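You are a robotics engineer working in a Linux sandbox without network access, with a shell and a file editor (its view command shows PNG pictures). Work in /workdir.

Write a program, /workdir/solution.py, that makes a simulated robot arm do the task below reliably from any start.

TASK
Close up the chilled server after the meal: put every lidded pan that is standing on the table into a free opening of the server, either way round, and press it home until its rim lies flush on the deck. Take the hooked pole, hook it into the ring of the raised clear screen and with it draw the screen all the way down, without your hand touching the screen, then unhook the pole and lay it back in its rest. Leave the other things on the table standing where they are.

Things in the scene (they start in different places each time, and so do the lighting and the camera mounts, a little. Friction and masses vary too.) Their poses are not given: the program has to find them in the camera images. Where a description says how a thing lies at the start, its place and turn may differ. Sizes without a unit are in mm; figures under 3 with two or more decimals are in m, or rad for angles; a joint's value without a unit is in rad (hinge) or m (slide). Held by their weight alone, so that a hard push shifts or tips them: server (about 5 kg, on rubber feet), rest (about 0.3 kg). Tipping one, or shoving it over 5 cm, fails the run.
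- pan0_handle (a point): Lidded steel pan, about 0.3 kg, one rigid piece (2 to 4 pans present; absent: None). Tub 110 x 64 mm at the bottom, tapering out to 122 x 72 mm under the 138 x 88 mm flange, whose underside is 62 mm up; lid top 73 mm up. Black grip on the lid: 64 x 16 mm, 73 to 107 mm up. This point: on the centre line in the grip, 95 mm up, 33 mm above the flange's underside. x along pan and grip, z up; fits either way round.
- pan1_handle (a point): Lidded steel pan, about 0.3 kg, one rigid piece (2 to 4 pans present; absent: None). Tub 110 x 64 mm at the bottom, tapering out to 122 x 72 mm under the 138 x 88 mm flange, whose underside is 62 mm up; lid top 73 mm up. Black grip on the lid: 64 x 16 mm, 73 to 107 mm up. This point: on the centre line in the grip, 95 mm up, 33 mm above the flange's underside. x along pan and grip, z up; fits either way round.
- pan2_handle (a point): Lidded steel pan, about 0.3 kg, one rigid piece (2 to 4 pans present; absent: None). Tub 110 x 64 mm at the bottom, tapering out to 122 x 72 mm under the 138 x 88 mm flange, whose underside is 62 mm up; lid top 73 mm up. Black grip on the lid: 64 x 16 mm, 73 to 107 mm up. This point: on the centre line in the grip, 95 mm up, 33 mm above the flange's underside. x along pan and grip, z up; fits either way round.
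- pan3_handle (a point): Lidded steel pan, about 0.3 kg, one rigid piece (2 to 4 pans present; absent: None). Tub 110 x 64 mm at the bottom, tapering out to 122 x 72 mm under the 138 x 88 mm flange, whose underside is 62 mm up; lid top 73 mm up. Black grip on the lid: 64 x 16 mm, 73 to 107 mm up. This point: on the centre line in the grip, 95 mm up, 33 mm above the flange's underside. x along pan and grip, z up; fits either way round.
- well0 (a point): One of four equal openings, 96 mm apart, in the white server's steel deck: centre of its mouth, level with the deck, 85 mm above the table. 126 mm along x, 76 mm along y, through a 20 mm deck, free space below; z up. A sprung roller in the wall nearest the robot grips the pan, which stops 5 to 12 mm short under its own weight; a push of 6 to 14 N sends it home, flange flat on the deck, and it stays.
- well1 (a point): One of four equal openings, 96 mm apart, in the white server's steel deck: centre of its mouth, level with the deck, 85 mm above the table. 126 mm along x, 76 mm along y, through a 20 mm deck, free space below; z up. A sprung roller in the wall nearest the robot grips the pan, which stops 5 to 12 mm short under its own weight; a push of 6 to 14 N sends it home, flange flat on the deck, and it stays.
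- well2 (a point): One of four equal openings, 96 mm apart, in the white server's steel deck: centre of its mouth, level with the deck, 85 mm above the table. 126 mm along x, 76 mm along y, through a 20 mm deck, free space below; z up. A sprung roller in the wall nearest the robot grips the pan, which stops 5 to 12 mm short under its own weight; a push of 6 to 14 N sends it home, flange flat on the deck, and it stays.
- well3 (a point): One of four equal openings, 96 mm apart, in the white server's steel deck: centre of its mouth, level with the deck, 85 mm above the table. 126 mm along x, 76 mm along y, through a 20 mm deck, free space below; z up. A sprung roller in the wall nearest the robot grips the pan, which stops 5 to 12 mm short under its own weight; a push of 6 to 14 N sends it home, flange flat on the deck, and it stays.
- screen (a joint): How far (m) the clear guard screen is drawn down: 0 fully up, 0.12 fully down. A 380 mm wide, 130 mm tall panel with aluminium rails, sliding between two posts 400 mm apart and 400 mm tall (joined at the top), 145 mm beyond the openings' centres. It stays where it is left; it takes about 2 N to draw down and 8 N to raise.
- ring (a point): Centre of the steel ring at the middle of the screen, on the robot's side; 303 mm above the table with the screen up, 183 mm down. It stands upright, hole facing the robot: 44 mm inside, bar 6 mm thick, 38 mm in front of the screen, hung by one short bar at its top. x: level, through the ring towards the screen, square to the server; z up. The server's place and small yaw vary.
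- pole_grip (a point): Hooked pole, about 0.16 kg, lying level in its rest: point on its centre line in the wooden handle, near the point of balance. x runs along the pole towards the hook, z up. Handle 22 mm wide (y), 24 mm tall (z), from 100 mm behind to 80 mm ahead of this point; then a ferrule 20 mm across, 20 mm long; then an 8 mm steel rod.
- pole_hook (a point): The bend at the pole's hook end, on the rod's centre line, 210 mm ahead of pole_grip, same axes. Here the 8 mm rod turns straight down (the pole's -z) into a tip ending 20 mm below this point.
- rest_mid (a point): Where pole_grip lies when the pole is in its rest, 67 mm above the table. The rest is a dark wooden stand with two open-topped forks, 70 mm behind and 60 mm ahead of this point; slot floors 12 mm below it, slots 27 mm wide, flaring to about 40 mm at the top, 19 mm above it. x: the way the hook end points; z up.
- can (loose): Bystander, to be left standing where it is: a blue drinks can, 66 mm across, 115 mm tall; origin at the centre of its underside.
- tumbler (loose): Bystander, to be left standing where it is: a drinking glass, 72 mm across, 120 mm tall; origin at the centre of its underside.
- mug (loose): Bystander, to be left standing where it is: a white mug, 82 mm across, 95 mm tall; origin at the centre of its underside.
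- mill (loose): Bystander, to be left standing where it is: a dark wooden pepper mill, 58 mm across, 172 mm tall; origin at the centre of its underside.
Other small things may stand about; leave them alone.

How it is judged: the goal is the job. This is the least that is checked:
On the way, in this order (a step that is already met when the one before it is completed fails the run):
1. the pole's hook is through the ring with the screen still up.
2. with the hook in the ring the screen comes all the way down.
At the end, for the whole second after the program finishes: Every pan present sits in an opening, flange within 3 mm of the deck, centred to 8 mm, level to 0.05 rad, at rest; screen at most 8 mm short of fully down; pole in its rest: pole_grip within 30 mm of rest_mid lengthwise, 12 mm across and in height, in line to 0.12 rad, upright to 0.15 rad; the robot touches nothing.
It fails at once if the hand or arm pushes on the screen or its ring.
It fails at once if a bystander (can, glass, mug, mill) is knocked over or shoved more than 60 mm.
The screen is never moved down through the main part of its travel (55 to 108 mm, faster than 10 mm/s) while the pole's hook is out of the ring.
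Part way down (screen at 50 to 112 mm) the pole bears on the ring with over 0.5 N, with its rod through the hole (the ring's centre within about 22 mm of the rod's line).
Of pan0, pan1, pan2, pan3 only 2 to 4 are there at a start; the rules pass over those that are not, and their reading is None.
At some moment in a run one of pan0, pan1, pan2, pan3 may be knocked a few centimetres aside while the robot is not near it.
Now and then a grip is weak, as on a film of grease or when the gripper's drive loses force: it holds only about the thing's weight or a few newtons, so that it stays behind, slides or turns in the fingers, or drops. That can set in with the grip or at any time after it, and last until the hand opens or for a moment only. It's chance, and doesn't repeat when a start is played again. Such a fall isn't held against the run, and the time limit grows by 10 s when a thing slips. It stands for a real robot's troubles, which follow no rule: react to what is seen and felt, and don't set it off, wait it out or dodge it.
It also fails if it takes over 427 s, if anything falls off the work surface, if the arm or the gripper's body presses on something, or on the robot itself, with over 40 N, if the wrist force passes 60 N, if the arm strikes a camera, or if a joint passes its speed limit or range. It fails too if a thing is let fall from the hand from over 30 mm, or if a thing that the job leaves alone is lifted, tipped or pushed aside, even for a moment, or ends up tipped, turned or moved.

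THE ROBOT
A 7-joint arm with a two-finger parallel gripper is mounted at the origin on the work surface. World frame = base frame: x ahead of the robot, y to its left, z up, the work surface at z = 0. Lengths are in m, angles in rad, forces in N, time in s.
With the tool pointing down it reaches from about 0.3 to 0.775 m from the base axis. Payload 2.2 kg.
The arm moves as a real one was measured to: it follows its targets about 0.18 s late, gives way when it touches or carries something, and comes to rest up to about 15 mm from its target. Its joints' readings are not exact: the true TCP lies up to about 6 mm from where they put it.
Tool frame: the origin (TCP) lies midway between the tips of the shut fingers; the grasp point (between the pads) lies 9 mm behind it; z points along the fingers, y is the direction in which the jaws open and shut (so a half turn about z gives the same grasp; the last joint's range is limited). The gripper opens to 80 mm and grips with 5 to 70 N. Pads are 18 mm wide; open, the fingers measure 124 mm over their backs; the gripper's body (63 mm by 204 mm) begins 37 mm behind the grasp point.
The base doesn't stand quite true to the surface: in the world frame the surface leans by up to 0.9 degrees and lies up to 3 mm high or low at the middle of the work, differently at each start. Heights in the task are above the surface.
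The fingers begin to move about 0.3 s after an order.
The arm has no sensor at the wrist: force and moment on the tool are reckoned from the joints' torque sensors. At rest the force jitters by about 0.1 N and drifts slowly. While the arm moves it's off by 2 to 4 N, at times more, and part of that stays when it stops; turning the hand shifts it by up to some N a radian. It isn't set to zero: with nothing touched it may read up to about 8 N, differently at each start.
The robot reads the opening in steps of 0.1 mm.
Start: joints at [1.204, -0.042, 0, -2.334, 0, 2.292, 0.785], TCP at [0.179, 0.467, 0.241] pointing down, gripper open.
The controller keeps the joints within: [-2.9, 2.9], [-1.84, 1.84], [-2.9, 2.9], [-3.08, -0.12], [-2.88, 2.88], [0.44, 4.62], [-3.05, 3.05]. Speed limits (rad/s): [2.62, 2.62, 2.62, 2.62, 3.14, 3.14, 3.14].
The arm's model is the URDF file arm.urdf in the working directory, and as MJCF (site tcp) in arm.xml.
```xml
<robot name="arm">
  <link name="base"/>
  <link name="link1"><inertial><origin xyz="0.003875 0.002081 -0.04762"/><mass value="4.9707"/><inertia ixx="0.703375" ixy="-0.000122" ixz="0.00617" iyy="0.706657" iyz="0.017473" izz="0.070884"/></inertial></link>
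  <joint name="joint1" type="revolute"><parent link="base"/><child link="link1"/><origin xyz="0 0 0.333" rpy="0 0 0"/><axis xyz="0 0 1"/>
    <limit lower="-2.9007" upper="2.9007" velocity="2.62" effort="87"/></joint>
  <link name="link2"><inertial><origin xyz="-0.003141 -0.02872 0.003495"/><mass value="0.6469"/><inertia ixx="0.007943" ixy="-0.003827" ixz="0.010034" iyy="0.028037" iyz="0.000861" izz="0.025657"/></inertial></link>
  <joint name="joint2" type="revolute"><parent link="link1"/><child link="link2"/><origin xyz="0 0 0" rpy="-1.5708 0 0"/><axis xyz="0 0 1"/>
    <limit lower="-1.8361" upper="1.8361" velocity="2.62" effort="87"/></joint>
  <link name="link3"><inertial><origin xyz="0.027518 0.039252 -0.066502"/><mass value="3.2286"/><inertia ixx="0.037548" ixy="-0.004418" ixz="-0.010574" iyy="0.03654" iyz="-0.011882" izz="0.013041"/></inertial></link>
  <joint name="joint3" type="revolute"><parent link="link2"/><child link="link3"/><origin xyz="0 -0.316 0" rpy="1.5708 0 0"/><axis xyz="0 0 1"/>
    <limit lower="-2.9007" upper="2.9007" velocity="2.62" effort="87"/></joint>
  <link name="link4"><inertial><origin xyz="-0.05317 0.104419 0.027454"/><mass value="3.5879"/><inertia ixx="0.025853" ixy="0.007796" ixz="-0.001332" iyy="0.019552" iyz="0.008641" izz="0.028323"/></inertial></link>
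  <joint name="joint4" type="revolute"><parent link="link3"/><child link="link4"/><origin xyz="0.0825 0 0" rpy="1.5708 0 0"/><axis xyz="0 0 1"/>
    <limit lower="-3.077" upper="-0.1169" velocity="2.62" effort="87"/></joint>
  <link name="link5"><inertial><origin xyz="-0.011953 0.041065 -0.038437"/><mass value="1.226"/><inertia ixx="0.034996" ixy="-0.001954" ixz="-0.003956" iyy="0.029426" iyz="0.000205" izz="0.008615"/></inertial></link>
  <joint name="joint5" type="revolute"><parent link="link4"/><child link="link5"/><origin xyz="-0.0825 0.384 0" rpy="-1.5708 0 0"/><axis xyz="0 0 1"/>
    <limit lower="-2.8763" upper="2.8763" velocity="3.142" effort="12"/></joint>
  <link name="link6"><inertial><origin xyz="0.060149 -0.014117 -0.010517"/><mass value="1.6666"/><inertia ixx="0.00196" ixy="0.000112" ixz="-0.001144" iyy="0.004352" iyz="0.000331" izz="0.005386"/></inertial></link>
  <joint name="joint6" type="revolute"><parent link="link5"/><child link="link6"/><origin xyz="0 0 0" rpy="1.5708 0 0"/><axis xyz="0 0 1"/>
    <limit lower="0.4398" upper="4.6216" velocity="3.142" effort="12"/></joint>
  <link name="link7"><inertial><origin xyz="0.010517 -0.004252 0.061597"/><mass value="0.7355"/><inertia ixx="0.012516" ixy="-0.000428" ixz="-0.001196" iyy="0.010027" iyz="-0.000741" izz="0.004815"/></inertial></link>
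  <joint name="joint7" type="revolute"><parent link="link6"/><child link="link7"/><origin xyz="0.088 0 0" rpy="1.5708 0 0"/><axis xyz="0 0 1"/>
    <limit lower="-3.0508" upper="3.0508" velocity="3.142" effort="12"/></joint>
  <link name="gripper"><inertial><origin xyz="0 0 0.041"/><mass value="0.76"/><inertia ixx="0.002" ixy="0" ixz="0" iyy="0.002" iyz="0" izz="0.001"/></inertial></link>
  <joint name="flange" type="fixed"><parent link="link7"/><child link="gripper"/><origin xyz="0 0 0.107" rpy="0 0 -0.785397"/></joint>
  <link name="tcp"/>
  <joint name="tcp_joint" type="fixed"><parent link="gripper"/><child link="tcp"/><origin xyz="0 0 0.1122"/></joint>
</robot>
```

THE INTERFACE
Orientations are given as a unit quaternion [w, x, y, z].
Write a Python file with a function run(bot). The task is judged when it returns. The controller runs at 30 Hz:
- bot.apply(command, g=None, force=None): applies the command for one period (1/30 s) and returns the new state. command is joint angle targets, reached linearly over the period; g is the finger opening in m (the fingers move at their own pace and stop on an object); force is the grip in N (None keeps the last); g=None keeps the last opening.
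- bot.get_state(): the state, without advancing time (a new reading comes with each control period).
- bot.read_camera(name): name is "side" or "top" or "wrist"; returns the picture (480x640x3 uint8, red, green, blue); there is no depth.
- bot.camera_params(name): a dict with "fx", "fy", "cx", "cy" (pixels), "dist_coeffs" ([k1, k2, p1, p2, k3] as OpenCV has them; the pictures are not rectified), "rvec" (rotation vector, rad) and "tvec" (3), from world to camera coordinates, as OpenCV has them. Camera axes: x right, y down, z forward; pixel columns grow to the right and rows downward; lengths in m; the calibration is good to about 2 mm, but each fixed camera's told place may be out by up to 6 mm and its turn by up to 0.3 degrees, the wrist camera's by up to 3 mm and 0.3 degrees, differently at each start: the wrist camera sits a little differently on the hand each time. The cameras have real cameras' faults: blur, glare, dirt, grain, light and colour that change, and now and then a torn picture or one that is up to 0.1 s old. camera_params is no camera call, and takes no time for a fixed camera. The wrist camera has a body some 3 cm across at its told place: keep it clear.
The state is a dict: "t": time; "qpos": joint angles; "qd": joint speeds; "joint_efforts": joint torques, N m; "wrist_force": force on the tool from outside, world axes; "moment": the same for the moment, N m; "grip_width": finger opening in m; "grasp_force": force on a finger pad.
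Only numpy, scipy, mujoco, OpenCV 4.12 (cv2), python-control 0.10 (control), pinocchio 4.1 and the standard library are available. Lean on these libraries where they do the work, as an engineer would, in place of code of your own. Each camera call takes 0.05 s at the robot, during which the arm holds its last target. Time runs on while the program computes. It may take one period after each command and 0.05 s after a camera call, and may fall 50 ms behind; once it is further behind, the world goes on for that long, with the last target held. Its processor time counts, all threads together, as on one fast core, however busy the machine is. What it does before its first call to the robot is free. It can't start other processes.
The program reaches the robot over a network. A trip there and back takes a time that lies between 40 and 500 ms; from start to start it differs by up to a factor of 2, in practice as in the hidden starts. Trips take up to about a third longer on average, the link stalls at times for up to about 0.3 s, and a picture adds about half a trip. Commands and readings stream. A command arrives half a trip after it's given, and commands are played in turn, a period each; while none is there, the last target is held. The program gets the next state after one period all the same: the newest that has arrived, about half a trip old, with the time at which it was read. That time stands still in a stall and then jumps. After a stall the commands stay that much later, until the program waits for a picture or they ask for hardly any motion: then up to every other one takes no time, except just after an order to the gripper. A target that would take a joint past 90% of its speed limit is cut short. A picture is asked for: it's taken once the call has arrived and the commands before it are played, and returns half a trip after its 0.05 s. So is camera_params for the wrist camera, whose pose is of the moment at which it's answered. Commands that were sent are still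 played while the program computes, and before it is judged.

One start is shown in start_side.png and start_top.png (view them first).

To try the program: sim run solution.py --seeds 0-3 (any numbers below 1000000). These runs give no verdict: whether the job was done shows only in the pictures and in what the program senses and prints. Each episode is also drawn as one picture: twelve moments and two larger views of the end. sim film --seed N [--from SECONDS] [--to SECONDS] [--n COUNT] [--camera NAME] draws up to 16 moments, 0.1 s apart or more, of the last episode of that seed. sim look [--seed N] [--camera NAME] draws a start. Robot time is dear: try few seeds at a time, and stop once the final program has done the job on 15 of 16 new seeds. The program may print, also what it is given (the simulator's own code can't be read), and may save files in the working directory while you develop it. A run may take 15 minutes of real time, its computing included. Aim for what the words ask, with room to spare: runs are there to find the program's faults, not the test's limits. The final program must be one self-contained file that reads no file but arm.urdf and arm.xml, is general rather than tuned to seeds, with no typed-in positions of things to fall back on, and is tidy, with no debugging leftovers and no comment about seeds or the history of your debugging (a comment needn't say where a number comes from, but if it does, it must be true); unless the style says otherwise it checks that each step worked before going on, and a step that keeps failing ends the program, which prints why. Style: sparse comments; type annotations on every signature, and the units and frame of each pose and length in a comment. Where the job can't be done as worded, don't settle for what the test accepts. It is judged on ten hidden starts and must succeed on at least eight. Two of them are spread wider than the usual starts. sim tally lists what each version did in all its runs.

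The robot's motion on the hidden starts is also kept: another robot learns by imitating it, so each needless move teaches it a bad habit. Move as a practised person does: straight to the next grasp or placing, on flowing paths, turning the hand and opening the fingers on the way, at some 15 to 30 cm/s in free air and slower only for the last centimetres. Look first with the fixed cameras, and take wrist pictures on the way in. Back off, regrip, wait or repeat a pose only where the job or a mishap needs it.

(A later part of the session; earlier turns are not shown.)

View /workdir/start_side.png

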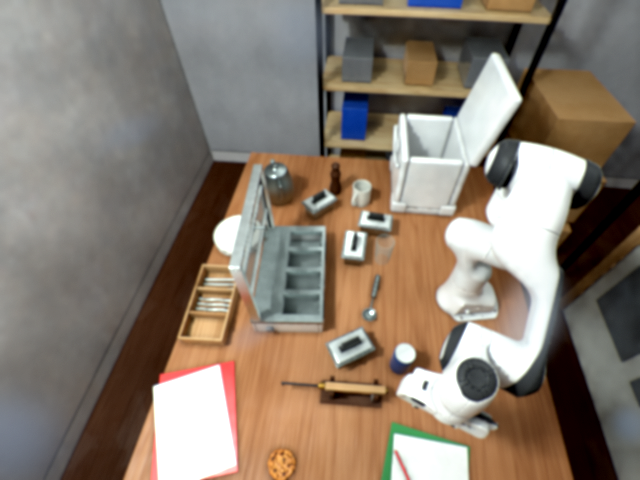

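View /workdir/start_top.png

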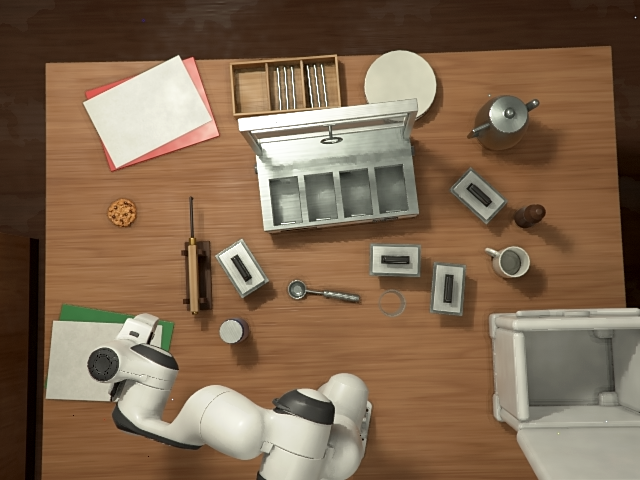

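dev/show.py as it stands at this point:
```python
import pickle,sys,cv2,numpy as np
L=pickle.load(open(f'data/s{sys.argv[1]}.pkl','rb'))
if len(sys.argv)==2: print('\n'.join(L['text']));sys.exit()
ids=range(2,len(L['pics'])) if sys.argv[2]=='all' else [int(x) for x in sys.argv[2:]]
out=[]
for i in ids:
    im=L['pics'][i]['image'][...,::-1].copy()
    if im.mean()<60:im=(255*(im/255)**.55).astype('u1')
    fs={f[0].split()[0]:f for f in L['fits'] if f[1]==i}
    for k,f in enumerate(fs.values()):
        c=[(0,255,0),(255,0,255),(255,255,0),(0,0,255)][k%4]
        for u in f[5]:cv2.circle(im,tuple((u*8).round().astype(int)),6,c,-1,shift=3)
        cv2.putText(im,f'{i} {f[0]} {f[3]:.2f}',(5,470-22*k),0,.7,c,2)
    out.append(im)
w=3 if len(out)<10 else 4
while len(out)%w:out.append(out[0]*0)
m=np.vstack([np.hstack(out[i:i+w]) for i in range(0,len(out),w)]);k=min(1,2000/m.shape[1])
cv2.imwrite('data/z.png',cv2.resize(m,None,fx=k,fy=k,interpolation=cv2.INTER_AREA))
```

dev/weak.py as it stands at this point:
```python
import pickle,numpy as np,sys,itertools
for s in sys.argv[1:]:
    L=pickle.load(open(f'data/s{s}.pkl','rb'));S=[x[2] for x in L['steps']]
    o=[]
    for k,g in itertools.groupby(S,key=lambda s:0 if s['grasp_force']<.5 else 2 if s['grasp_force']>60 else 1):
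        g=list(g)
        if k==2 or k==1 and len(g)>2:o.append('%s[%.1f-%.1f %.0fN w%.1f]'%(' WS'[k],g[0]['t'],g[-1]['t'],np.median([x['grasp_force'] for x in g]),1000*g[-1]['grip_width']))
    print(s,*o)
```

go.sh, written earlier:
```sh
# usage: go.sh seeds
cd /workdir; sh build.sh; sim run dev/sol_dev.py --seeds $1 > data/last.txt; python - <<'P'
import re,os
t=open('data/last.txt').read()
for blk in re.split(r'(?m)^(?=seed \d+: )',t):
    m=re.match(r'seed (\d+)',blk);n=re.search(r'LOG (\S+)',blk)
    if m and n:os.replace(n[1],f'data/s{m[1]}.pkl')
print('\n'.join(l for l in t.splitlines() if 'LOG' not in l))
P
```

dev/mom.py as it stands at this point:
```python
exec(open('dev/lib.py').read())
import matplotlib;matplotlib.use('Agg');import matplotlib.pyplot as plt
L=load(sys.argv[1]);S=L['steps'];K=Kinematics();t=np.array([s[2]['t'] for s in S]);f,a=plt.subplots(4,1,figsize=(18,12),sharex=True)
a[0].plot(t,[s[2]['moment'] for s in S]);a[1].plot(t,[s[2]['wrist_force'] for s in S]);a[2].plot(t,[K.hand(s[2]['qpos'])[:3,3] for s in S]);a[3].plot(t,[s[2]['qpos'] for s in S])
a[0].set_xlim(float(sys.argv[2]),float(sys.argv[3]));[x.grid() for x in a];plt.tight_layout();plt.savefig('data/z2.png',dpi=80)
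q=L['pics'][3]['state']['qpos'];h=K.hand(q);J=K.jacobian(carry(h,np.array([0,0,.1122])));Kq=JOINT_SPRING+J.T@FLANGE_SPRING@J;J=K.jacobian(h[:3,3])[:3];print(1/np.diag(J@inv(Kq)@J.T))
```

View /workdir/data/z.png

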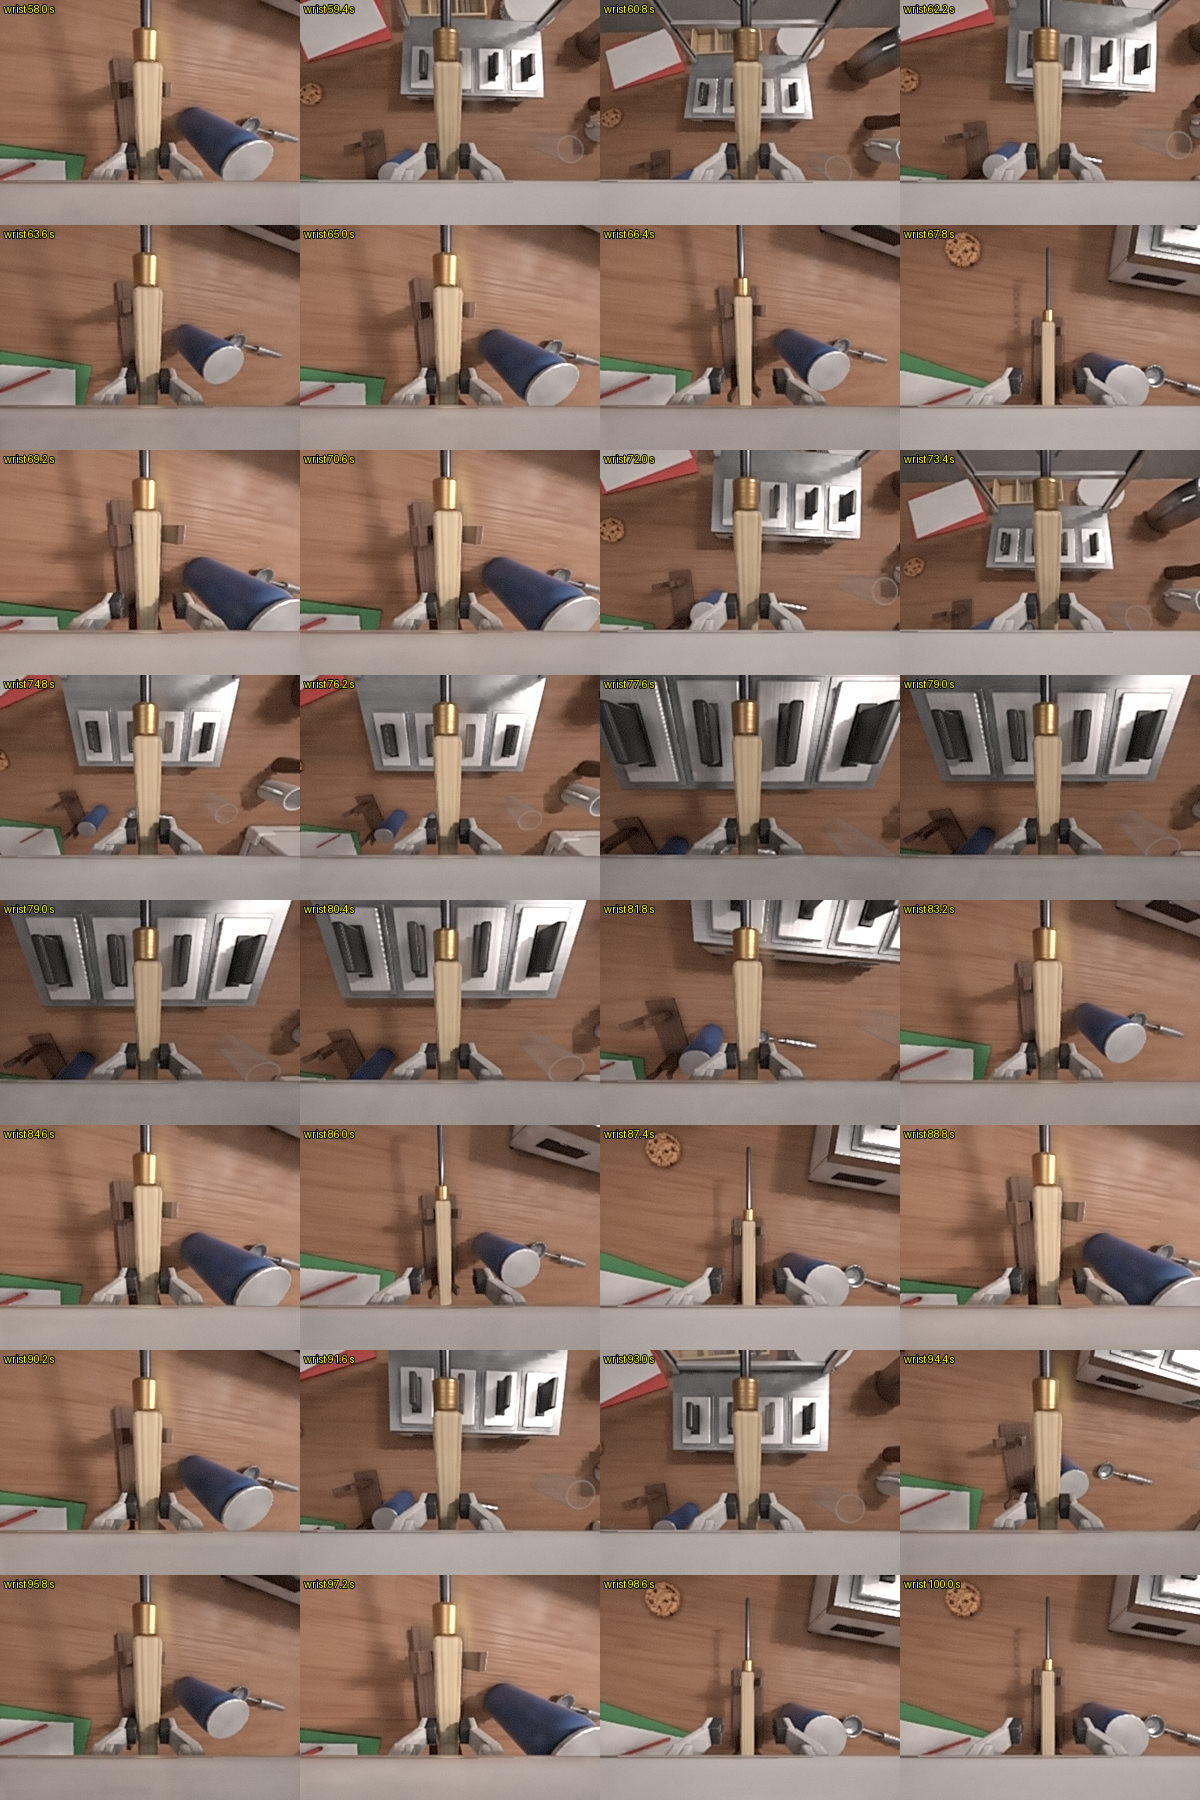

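```bash
cd /workdir && sh go.sh 510 | tail -9; python dev/show.py 510 | sed -n '/pole grasp/,$p' | cut -c1-200; python dev/weak.py 510
```

```text
seed 510: ran (70.37 s, 1.87 s of it while the program computed)
  peaks (forces smoothed over 0.04 s; joint_speed as a share of its limit): {'wrist_N': 24.07, 'joint_speed': 0.49}
  printed:
    Done: pans seated, screen down, pole in its rest
seed 510 drawn, picture: /workdir/pics/film_114_510.png
1 run
 44.61 pole grasp [ 0.     0.    -0.001  0.     0.     0.   ] -0.17 1.2176247980803625
 49.07 pole 1.18 pic 15 sup 0.70 n 192 sc 0.71 [0.329  0.3558 0.0688] [ 0.1615 -0.0103 -0.0094]
 49.07 pole vs rest [ 0.0031  0.01    0.0046 -0.0093 -0.0104  0.0114]
 51.53 grasp err [ 0.0005 -0.0014  0.0002  0.0016  0.0041 -0.0038] w 0.021896000000000002
 51.53 gripped pic 16 sup 0.48 n 60 sc 0.49 [0.3306 0.3536 0.0693] [ 0.163  -0.0101 -0.1776]
 54.63 hold pic 17 sup 0.53 n 70 sc 0.53 [0.4612 0.0231 0.3209] [ 0.0111 -0.5723 -0.0089]
 54.63 change [-0.     -0.     -0.      0.0001  0.0025  0.0013] slide 0.0005
 54.63 server pic 17 sup 0.78 n 107 sc 0.81 [0.6103 0.0245 0.0914] [-0.0008 -0.0151 -0.0081]
 54.67 screen -0.0007 pic 17 sup 0.57 n 70 sc 0.75 [0.7139 0.0262 0.3116] [-0.0003 -0.0151 -0.0101]
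 56.86 hold pic 18 sup 0.47 n 59 sc 0.49 [0.5206 0.0264 0.3174] [ 0.0017 -0.0132 -0.0132]
 56.86 change [ 0.0001  0.     -0.      0.0001  0.0008  0.0015] slide 0.0000
 56.86 hook vs ring [ 0.0167  0.0005  0.0083 -0.0031  0.0018  0.002 ]
 60.34 hold pic 19 sup 0.48 n 60 sc 0.52 [0.5222 0.0252 0.1972] [ 0.003  -0.0123 -0.0118]
 60.34 change [ 0.     -0.     -0.      0.0001  0.0018  0.0013] slide 0.0000
 60.34 drop by touch 0.12841220687685956
 60.34 server pic 19 sup 0.83 n 82 sc 0.86 [0.6103 0.0254 0.0897] [-0.0027 -0.0172 -0.0074]
 62.27 server pic 20 sup 0.85 n 136 sc 0.84 [0.61   0.0252 0.09  ] [-0.0012 -0.0234 -0.0068]
 62.27 screen 0.1199 pic 20 sup 0.84 n 120 sc 0.72 [0.7148 0.0256 0.1906] [-0.0007 -0.0235 -0.0082]
 65.26 hold pic 21 sup 0.55 n 76 sc 0.55 [0.3298 0.3543 0.1193] [ 0.1574 -0.005  -0.1777]
 65.26 change [ 0.     -0.0001 -0.      0.0001  0.0018  0.0006] slide 0.0000
 68.83 pole 1.13 pic 22 sup 0.67 n 173 sc 0.71 [0.328  0.355  0.0687] [ 0.1471 -0.0101 -0.0092]
 68.83 pole vs rest [-0.0011 -0.0007 -0.0001 -0.      0.0003 -0.0143]
510 S[6.5-12.4 70N w15.6] S[16.9-22.7 70N w15.6] S[27.4-33.6 70N w15.6] S[38.2-44.8 70N w15.6] S[51.6-67.0 68N w21.9]
```

```bash
cd /workdir && cat > dev/hold.py <<'E'
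exec(open('dev/lib.py').read())
np.set_printoptions(precision=3)
class A:pass
for s in sys.argv[1:]:
    L=load(s);ref=None
    for f in L['fits']:
        k=f[0].split()[0]
        if k not in('gripped','hold'):continue
        p=L['pics'][f[1]];v=view_of(p)
        if k=='gripped':ref=inv(p['hand'])@f[2];marks=markings(v,f[2]);print(s,'grip sup %.2f'%f[3],'pitch %.2f'%offset(np.eye(4),ref)[4]);continue
        e=p['hand']@ref;g=fit(v,POLE.edges,e,(0.0004, 0.001, 0.0003, 0.003, 0.01, 0.004),reach=4)
        c=[(marks@markings(v,g.pose@shifted((x,0,0))),x) for x in spread(.02,.0005)];c0=c[0][0];c=max(c)
        W=A();W.arm=A();W.arm.hand=p['hand'];r=World.see_slipped(W,v,POLE,ref,1.,.04,.016)
        print('    sup %.2f sc %.2f pitch %.3f slide %.4f (%.2f, at0 %.2f) | sup %.2f sc %.2f'%(g.support,g.score,offset(e,g.pose)[4],c[1],c[0],c0,r.support,r.score),offset(e,r.pose)[[0,2,4]])
        if g.support>=.4 and abs(c[1])<=.0015 and abs(offset(e,g.pose)[4])<=.025:ref=inv(p['hand'])@g.pose
        elif r.support>.4:ref=inv(p['hand'])@r.pose;marks=markings(v,r.pose)
E
python dev/hold.py 510 215 409 52 54 71 109 20 21 22 23 24 25 27 36 37 38 39 30 31 2>&1; python dev/show.py 510 16 17 18 19 >/dev/null
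```

View /workdir/data/z.png

```text
510 grip sup 0.48 pitch -0.00
    sup 0.53 sc 0.53 pitch 0.002 slide 0.0005 (0.78, at0 0.73) | sup 0.44 sc 0.58 [ 0.003 -0.016 -0.143]
    sup 0.47 sc 0.49 pitch 0.001 slide 0.0000 (0.98, at0 0.98) | sup 0.50 sc 0.62 [ 0.002 -0.017 -0.075]
    sup 0.48 sc 0.52 pitch 0.002 slide 0.0000 (0.98, at0 0.98) | sup 0.40 sc 0.63 [ 0.001 -0.009 -0.01 ]
    sup 0.55 sc 0.55 pitch 0.002 slide 0.0000 (0.98, at0 0.98) | sup 0.44 sc 0.62 [ 0.001 -0.006  0.025]
215 grip sup 0.73 pitch -0.00
    sup 0.77 sc 0.65 pitch -0.001 slide 0.0000 (0.90, at0 0.90) | sup 0.43 sc 0.66 [ 0.002 -0.011 -0.136]
    sup 0.77 sc 0.72 pitch -0.001 slide 0.0000 (0.98, at0 0.98) | sup 0.81 sc 0.73 [ 0.    -0.001 -0.016]
    sup 0.79 sc 0.70 pitch 0.000 slide 0.0000 (0.97, at0 0.97) | sup 0.80 sc 0.73 [ 0.    -0.001 -0.013]
    sup 0.76 sc 0.73 pitch 0.002 slide 0.0000 (1.00, at0 1.00) | sup 0.75 sc 0.75 [-0.     0.001  0.016]
409 grip sup 0.61 pitch 0.35
    sup 0.65 sc 0.57 pitch 0.003 slide 0.0000 (0.85, at0 0.85) | sup 0.77 sc 0.69 [ 0.003 -0.009 -0.052]
    sup 0.65 sc 0.56 pitch 0.001 slide 0.0000 (0.94, at0 0.94) | sup 0.75 sc 0.67 [ 0.004 -0.008 -0.026]
    sup 0.63 sc 0.52 pitch 0.001 slide 0.0000 (0.93, at0 0.93) | sup 0.72 sc 0.63 [ 0.004 -0.008 -0.01 ]
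    sup 0.65 sc 0.65 pitch 0.001 slide 0.0000 (0.98, at0 0.98) | sup 0.78 sc 0.73 [ 0.003 -0.005  0.036]
52 grip sup 0.63 pitch 0.35
    sup 0.36 sc 0.38 pitch 0.003 slide -0.0040 (0.78, at0 -0.02) | sup 0.76 sc 0.79 [ 0.001 -0.015  0.003]
52 grip sup 0.76 pitch 0.35
    sup 0.71 sc 0.60 pitch 0.001 slide 0.0000 (0.91, at0 0.91) | sup 0.66 sc 0.70 [ 0.004 -0.013 -0.096]
    sup 0.77 sc 0.63 pitch 0.001 slide 0.0000 (0.93, at0 0.93) | sup 0.71 sc 0.71 [ 0.004 -0.013 -0.098]
    sup 0.76 sc 0.65 pitch 0.001 slide 0.0000 (0.91, at0 0.91) | sup 0.74 sc 0.73 [ 0.003 -0.008 -0.003]
    sup 0.76 sc 0.74 pitch 0.001 slide 0.0000 (0.95, at0 0.95) | sup 0.78 sc 0.77 [ 0.003 -0.01  -0.07 ]
54 grip sup 0.62 pitch 0.26
    sup 0.75 sc 0.69 pitch 0.001 slide 0.0000 (0.97, at0 0.97) | sup 0.68 sc 0.73 [ 0.001 -0.009 -0.046]
    sup 0.74 sc 0.65 pitch 0.001 slide 0.0000 (0.96, at0 0.96) | sup 0.59 sc 0.71 [ 0.001 -0.009 -0.04 ]
    sup 0.72 sc 0.67 pitch 0.001 slide 0.0000 (0.97, at0 0.97) | sup 0.59 sc 0.72 [ 0.001 -0.01  -0.046]
    sup 0.70 sc 0.72 pitch 0.001 slide 0.0000 (0.98, at0 0.98) | sup 0.52 sc 0.74 [ 0.001 -0.01  -0.045]
71 grip sup 0.61 pitch 0.13
    sup 0.60 sc 0.57 pitch 0.004 slide 0.0005 (0.95, at0 0.95) | sup 0.61 sc 0.70 [ 0.    -0.006  0.   ]
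    sup 0.70 sc 0.61 pitch 0.004 slide 0.0000 (0.98, at0 0.98) | sup 0.68 sc 0.75 [-0.    -0.004  0.022]
    sup 0.70 sc 0.64 pitch 0.002 slide 0.0000 (0.97, at0 0.97) | sup 0.71 sc 0.77 [-0.    -0.003  0.03 ]
    sup 0.71 sc 0.69 pitch 0.003 slide 0.0000 (0.98, at0 0.98) | sup 0.71 sc 0.74 [-0.     0.002  0.071]
109 grip sup 0.70 pitch 0.34
    sup 0.67 sc 0.64 pitch 0.002 slide 0.0000 (0.95, at0 0.95) | sup 0.69 sc 0.73 [ 0.003 -0.015 -0.053]
    sup 0.69 sc 0.62 pitch 0.001 slide 0.0000 (0.97, at0 0.97) | sup 0.70 sc 0.70 [ 0.001 -0.012 -0.068]
    sup 0.68 sc 0.66 pitch 0.001 slide 0.0000 (0.97, at0 0.97) | sup 0.70 sc 0.72 [ 0.002 -0.012 -0.066]
    sup 0.75 sc 0.77 pitch 0.001 slide 0.0000 (0.98, at0 0.98) | sup 0.72 sc 0.79 [ 0.003 -0.015 -0.122]
20 grip sup 0.67 pitch 0.35
20 grip sup 0.65 pitch 0.35
    sup 0.73 sc 0.58 pitch 0.001 slide 0.0005 (0.94, at0 0.92) | sup 0.70 sc 0.67 [ 0.004 -0.015 -0.113]
    sup 0.70 sc 0.57 pitch 0.003 slide 0.0000 (0.95, at0 0.95) | sup 0.60 sc 0.68 [ 0.003 -0.011 -0.048]
    sup 0.63 sc 0.63 pitch 0.003 slide 0.0005 (0.94, at0 0.90) | sup 0.74 sc 0.69 [ 0.001 -0.004 -0.008]
    sup 0.66 sc 0.72 pitch -0.002 slide 0.0000 (0.93, at0 0.93) | sup 0.62 sc 0.76 [ 0.004 -0.013 -0.108]
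21 grip sup 0.52 pitch 0.00
    sup 0.58 sc 0.63 pitch 0.000 slide 0.0005 (0.89, at0 0.84) | sup 0.50 sc 0.66 [-0.    -0.009 -0.073]
    sup 0.66 sc 0.74 pitch -0.001 slide 0.0000 (0.98, at0 0.98) | sup 0.62 sc 0.75 [ 0.001 -0.005 -0.071]
    sup 0.62 sc 0.70 pitch -0.001 slide 0.0000 (0.97, at0 0.97) | sup 0.47 sc 0.71 [ 0.001 -0.012 -0.127]
    sup 0.60 sc 0.75 pitch -0.001 slide 0.0000 (0.99, at0 0.99) | sup 0.64 sc 0.76 [ 0.    -0.003 -0.042]
22 grip sup 0.72 pitch 0.35
    sup 0.64 sc 0.65 pitch 0.004 slide 0.0005 (0.93, at0 0.75) | sup 0.64 sc 0.66 [ 0.002 -0.011 -0.123]
    sup 0.70 sc 0.71 pitch 0.003 slide 0.0005 (0.98, at0 0.80) | sup 0.69 sc 0.70 [-0.     0.     0.009]
    sup 0.71 sc 0.72 pitch 0.002 slide 0.0005 (0.95, at0 0.73) | sup 0.74 sc 0.72 [-0.     0.001  0.013]
    sup 0.66 sc 0.76 pitch 0.001 slide 0.0005 (0.96, at0 0.77) | sup 0.80 sc 0.77 [-0.     0.002  0.012]
23 grip sup 0.47 pitch 0.35
    sup 0.54 sc 0.49 pitch 0.002 slide 0.0000 (0.90, at0 0.90) | sup 0.61 sc 0.62 [ 0.004 -0.017 -0.077]
24 grip sup 0.54 pitch 0.35
    sup 0.52 sc 0.71 pitch -0.001 slide 0.0000 (0.95, at0 0.95) | sup 0.64 sc 0.71 [ 0.002 -0.009 -0.081]
    sup 0.65 sc 0.74 pitch 0.003 slide 0.0000 (0.95, at0 0.95) | sup 0.67 sc 0.74 [-0.001 -0.001 -0.017]
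    sup 0.71 sc 0.73 pitch -0.001 slide 0.0000 (0.96, at0 0.96) | sup 0.74 sc 0.73 [-0.001 -0.    -0.015]
    sup 0.74 sc 0.72 pitch 0.001 slide 0.0000 (0.95, at0 0.95) | sup 0.78 sc 0.72 [-0.    -0.001 -0.014]
    sup 0.73 sc 0.77 pitch -0.003 slide 0.0000 (0.98, at0 0.98) | sup 0.67 sc 0.78 [-0.001  0.001 -0.01 ]
25 grip sup 0.64 pitch 0.35
    sup 0.67 sc 0.53 pitch 0.003 slide 0.0005 (0.97, at0 0.86) | sup 0.59 sc 0.60 [ 0.004 -0.015 -0.118]
    sup 0.72 sc 0.55 pitch -0.000 slide 0.0005 (0.97, at0 0.88) | sup 0.68 sc 0.65 [ 0.002 -0.005  0.001]
    sup 0.73 sc 0.62 pitch -0.000 slide 0.0005 (0.97, at0 0.87) | sup 0.55 sc 0.70 [ 0.005 -0.014 -0.051]
    sup 0.72 sc 0.66 pitch -0.001 slide 0.0005 (0.98, at0 0.90) | sup 0.74 sc 0.72 [ 0.002 -0.003  0.023]
27 grip sup 0.71 pitch 0.35
    sup 0.77 sc 0.65 pitch 0.007 slide 0.0005 (0.92, at0 0.70) | sup 0.71 sc 0.70 [ 0.004 -0.016 -0.105]
    sup 0.70 sc 0.63 pitch 0.002 slide 0.0005 (0.97, at0 0.81) | sup 0.69 sc 0.71 [ 0.004 -0.015 -0.08 ]
    sup 0.76 sc 0.67 pitch 0.000 slide 0.0005 (0.97, at0 0.82) | sup 0.71 sc 0.71 [ 0.004 -0.015 -0.08 ]
    sup 0.81 sc 0.74 pitch 0.000 slide 0.0005 (0.97, at0 0.78) | sup 0.76 sc 0.77 [ 0.001 -0.002  0.005]
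37 grip sup 0.56 pitch 0.35
    sup 0.69 sc 0.59 pitch 0.005 slide 0.0000 (0.95, at0 0.95) | sup 0.77 sc 0.68 [ 0.002 -0.004  0.044]
    sup 0.69 sc 0.63 pitch 0.003 slide 0.0000 (0.95, at0 0.95) | sup 0.78 sc 0.70 [ 0.003 -0.004  0.035]
    sup 0.41 sc 0.31 pitch -0.001 slide 0.0060 (0.42, at0 -0.02) | sup 0.65 sc 0.69 [ 0.003 -0.003 -0.434]
    sup 0.62 sc 0.66 pitch -0.001 slide -0.0005 (0.94, at0 0.91) | sup 0.50 sc 0.73 [ 0.    -0.003 -0.013]
37 grip sup 0.59 pitch 0.35
    sup 0.66 sc 0.60 pitch 0.004 slide 0.0005 (0.90, at0 0.90) | sup 0.70 sc 0.67 [ 0.002 -0.007 -0.04 ]
    sup 0.62 sc 0.59 pitch 0.002 slide 0.0000 (0.97, at0 0.97) | sup 0.70 sc 0.71 [ 0.003 -0.007  0.024]
    sup 0.67 sc 0.55 pitch 0.002 slide 0.0000 (0.98, at0 0.98) | sup 0.66 sc 0.69 [ 0.004 -0.007  0.021]
    sup 0.72 sc 0.68 pitch 0.002 slide 0.0000 (0.99, at0 0.99) | sup 0.70 sc 0.78 [ 0.003 -0.007  0.022]
39 grip sup 0.38 pitch 0.35
    sup 0.47 sc 0.32 pitch 0.001 slide 0.0005 (0.93, at0 0.87) | sup 0.53 sc 0.63 [-0.02  -0.011 -0.138]
    sup 0.50 sc 0.34 pitch -0.001 slide 0.0000 (0.92, at0 0.92) | sup 0.71 sc 0.66 [-0.022 -0.003 -0.052]
    sup 0.55 sc 0.35 pitch -0.001 slide -0.0005 (0.90, at0 0.78) | sup 0.71 sc 0.73 [-0.022 -0.008 -0.089]
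    sup 0.50 sc 0.41 pitch 0.000 slide -0.0005 (0.95, at0 0.79) | sup 0.64 sc 0.77 [-0.023 -0.002 -0.024]
39 grip sup 0.56 pitch 0.35
    sup 0.60 sc 0.65 pitch 0.004 slide 0.0000 (1.00, at0 1.00) | sup 0.63 sc 0.74 [ 0.004 -0.014 -0.098]
39 grip sup 0.54 pitch 0.35
    sup 0.62 sc 0.65 pitch 0.003 slide 0.0000 (0.99, at0 0.99) | sup 0.68 sc 0.75 [ 0.004 -0.014 -0.098]
39 grip sup 0.55 pitch 0.35
    sup 0.60 sc 0.66 pitch 0.003 slide 0.0000 (0.99, at0 0.99) | sup 0.71 sc 0.74 [ 0.002 -0.009 -0.06 ]
39 grip sup 0.58 pitch 0.35
    sup 0.56 sc 0.65 pitch 0.003 slide 0.0000 (0.97, at0 0.97) | sup 0.61 sc 0.74 [ 0.004 -0.014 -0.101]
39 grip sup 0.56 pitch 0.35
    sup 0.63 sc 0.65 pitch 0.003 slide 0.0000 (0.98, at0 0.98) | sup 0.60 sc 0.74 [ 0.004 -0.014 -0.101]
39 grip sup 0.56 pitch 0.35
    sup 0.65 sc 0.66 pitch 0.003 slide 0.0000 (0.99, at0 0.99) | sup 0.63 sc 0.74 [ 0.004 -0.014 -0.1  ]
39 grip sup 0.57 pitch 0.35
    sup 0.63 sc 0.63 pitch 0.002 slide 0.0000 (0.99, at0 0.99) | sup 0.64 sc 0.75 [ 0.004 -0.015 -0.093]
```

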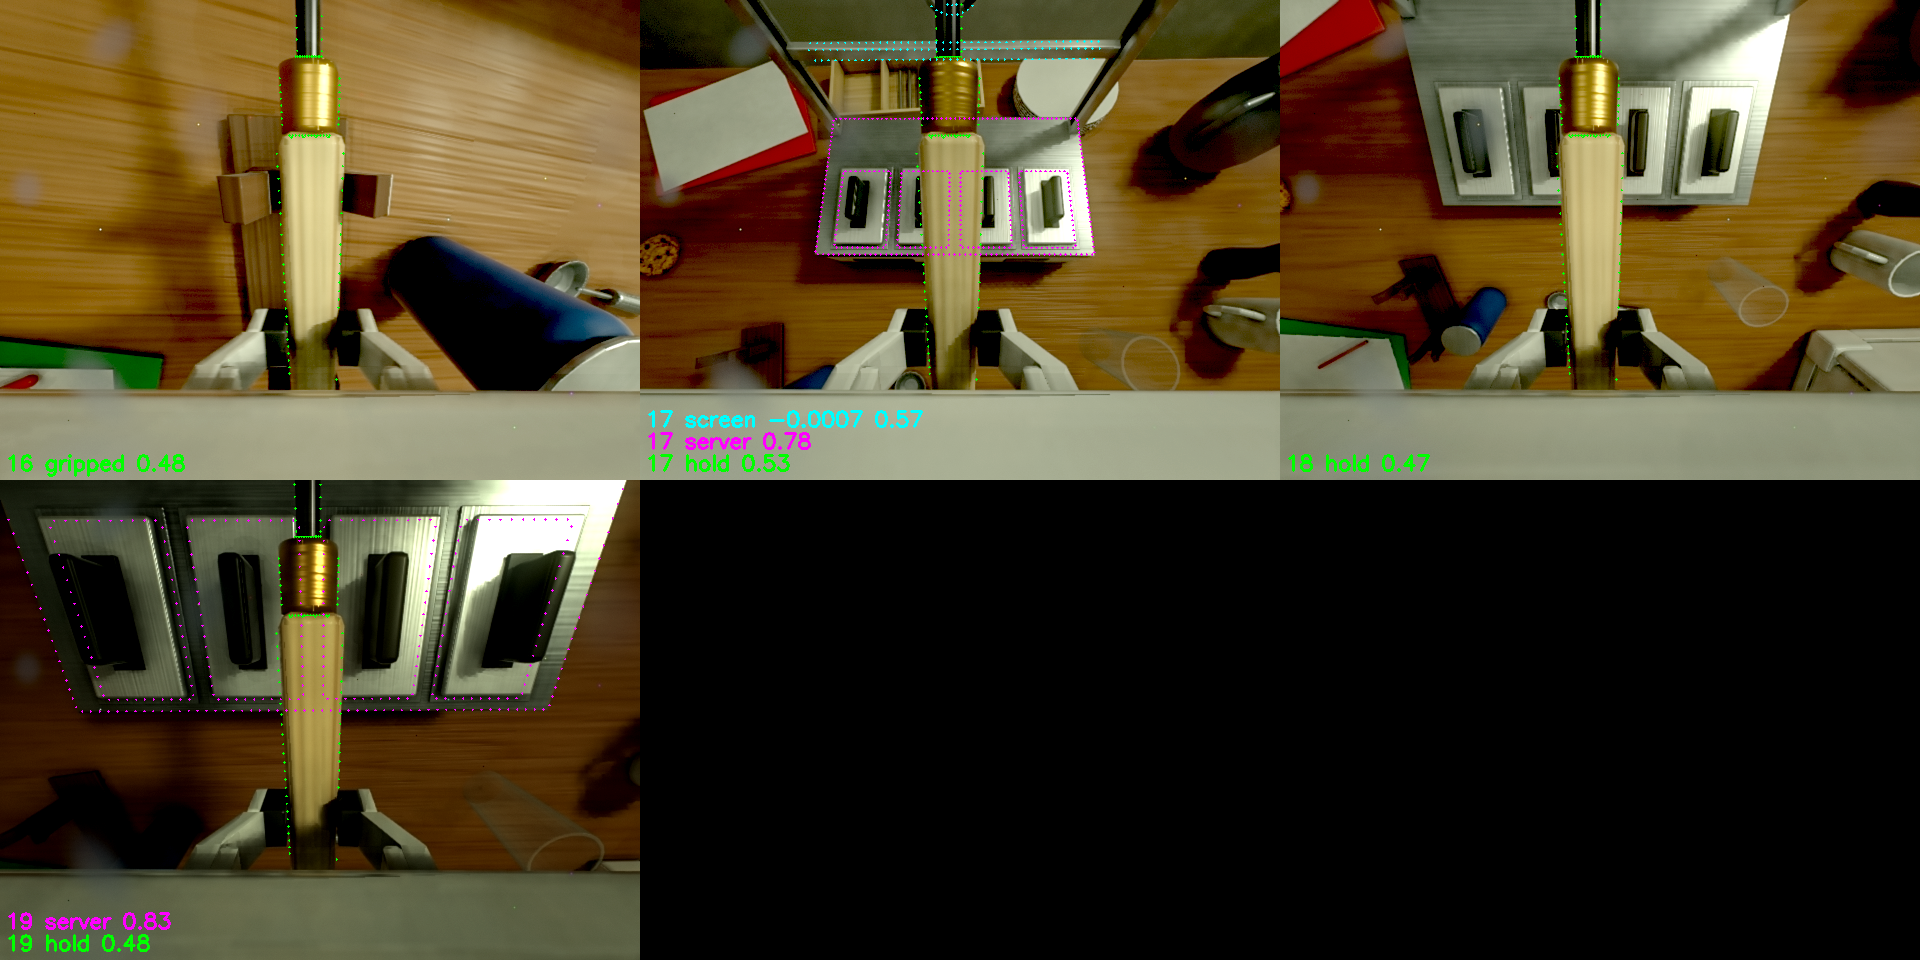

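```bash
cd /workdir && cat > dev/hold2.py <<'E'
exec(open('dev/lib.py').read())
R=[]
for s in sys.argv[1:]:
    L=load(s)
    for f in L['fits']:
        k=f[0].split()[0]
        if k not in('gripped','hold','slipped'):continue
        p=L['pics'][f[1]];v=view_of(p)
        if k=='gripped':ref=inv(p['hand'])@f[2];marks=markings(v,f[2]);pole=1;continue
        if k=='slipped':
            if len(f[-1]) if hasattr(f[-1],'__len__') else 0:pass
            if R and R[-1][-1]==(s,f[1]):ref=inv(p['hand'])@f[2];marks=markings(v,f[2])
            continue
        g=fit(v,POLE.edges,p['hand']@ref,(0.0004, 0.001, 0.0003, 0.003, 0.01, 0.004),reach=4)
        c=np.array([(marks@markings(v,g.pose@shifted((x,0,0))),x) for x in spread(.02,.0005)]);near=abs(c[:,1])<.0016
        R.append((round(c[near,0].max(),2),round(c[abs(c[:,1])>.0026,0].max(),2),round(g.support,2),(s,f[1])));ref=inv(p['hand'])@g.pose
for r in sorted(R)[:9]:print(r)
print(len(R))
# simulated pivots and slides: move the assumed pose instead of the pole
for s in ('510','20','25','109'):
    L=load(s);f=[f for f in L['fits'] if f[0].split()[0]=='hold'][1];p=L['pics'][f[1]];v=view_of(p);marks=markings(v,f[2]);ref=inv(p['hand'])@f[2];o=[]
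    for D in [swing(a) for a in(-.1,-.05,-.03,.03,.05,.1)]+[shifted((x,0,0)) for x in(-.005,-.003,.003,.005)]+[shifted((0,0,z)) for z in(-.008,.008)]:
        e=p['hand']@D@ref;g=fit(v,POLE.edges,e,(0.0004, 0.001, 0.0003, 0.003, 0.01, 0.004),reach=4)
        o.append('%.2f/%.2f/%.3f'%(max(marks@markings(v,g.pose@shifted((x,0,0))) for x in spread(.0015,.0005)),g.support,offset(f[2],g.pose)[4]))
    print(s,*o)
E
python dev/hold2.py 510 215 409 52 54 71 109 20 21 22 23 24 25 27 37 39
```

```text
(np.float64(0.03), np.float64(0.78), 0.36, ('52', 18))
(np.float64(0.04), np.float64(0.42), 0.41, ('37', 7))
(np.float64(0.78), np.float64(0.3), 0.53, ('510', 17))
(np.float64(0.85), np.float64(0.17), 0.65, ('409', 11))
(np.float64(0.89), np.float64(0.06), 0.58, ('21', 17))
(np.float64(0.9), np.float64(0.06), 0.55, ('39', 7))
(np.float64(0.9), np.float64(0.07), 0.77, ('215', 13))
(np.float64(0.9), np.float64(0.19), 0.66, ('37', 11))
(np.float64(0.9), np.float64(0.24), 0.54, ('23', 11))
74
510 0.67/0.38/-0.100 0.85/0.34/-0.049 0.94/0.38/-0.029 0.90/0.48/0.036 0.82/0.49/0.051 0.66/0.40/0.100 -0.02/0.39/-0.002 -0.05/0.48/0.004 0.19/0.46/-0.001 -0.01/0.44/-0.002 0.77/0.37/-0.006 0.67/0.31/-0.000
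20 0.56/0.38/-0.094 0.81/0.38/-0.048 0.92/0.54/-0.021 0.90/0.76/0.028 0.88/0.72/0.041 0.08/0.44/0.099 0.13/0.58/0.002 0.13/0.57/0.001 0.13/0.47/0.003 0.13/0.45/0.004 0.80/0.57/-0.003 0.78/0.38/0.003
25 0.63/0.37/-0.098 0.87/0.52/-0.045 0.93/0.52/-0.022 0.92/0.71/0.028 0.88/0.72/0.041 0.01/0.31/0.098 0.05/0.58/0.002 0.05/0.56/-0.001 0.05/0.48/0.001 0.05/0.47/0.004 0.84/0.48/-0.001 0.79/0.42/0.003
109 0.67/0.41/-0.099 0.90/0.52/-0.046 0.97/0.61/-0.023 0.90/0.70/0.034 0.84/0.72/0.051 0.64/0.56/0.095 0.04/0.61/0.002 0.06/0.61/0.001 0.08/0.56/0.002 0.06/0.47/0.002 0.80/0.70/-0.005 0.77/0.37/0.004
```

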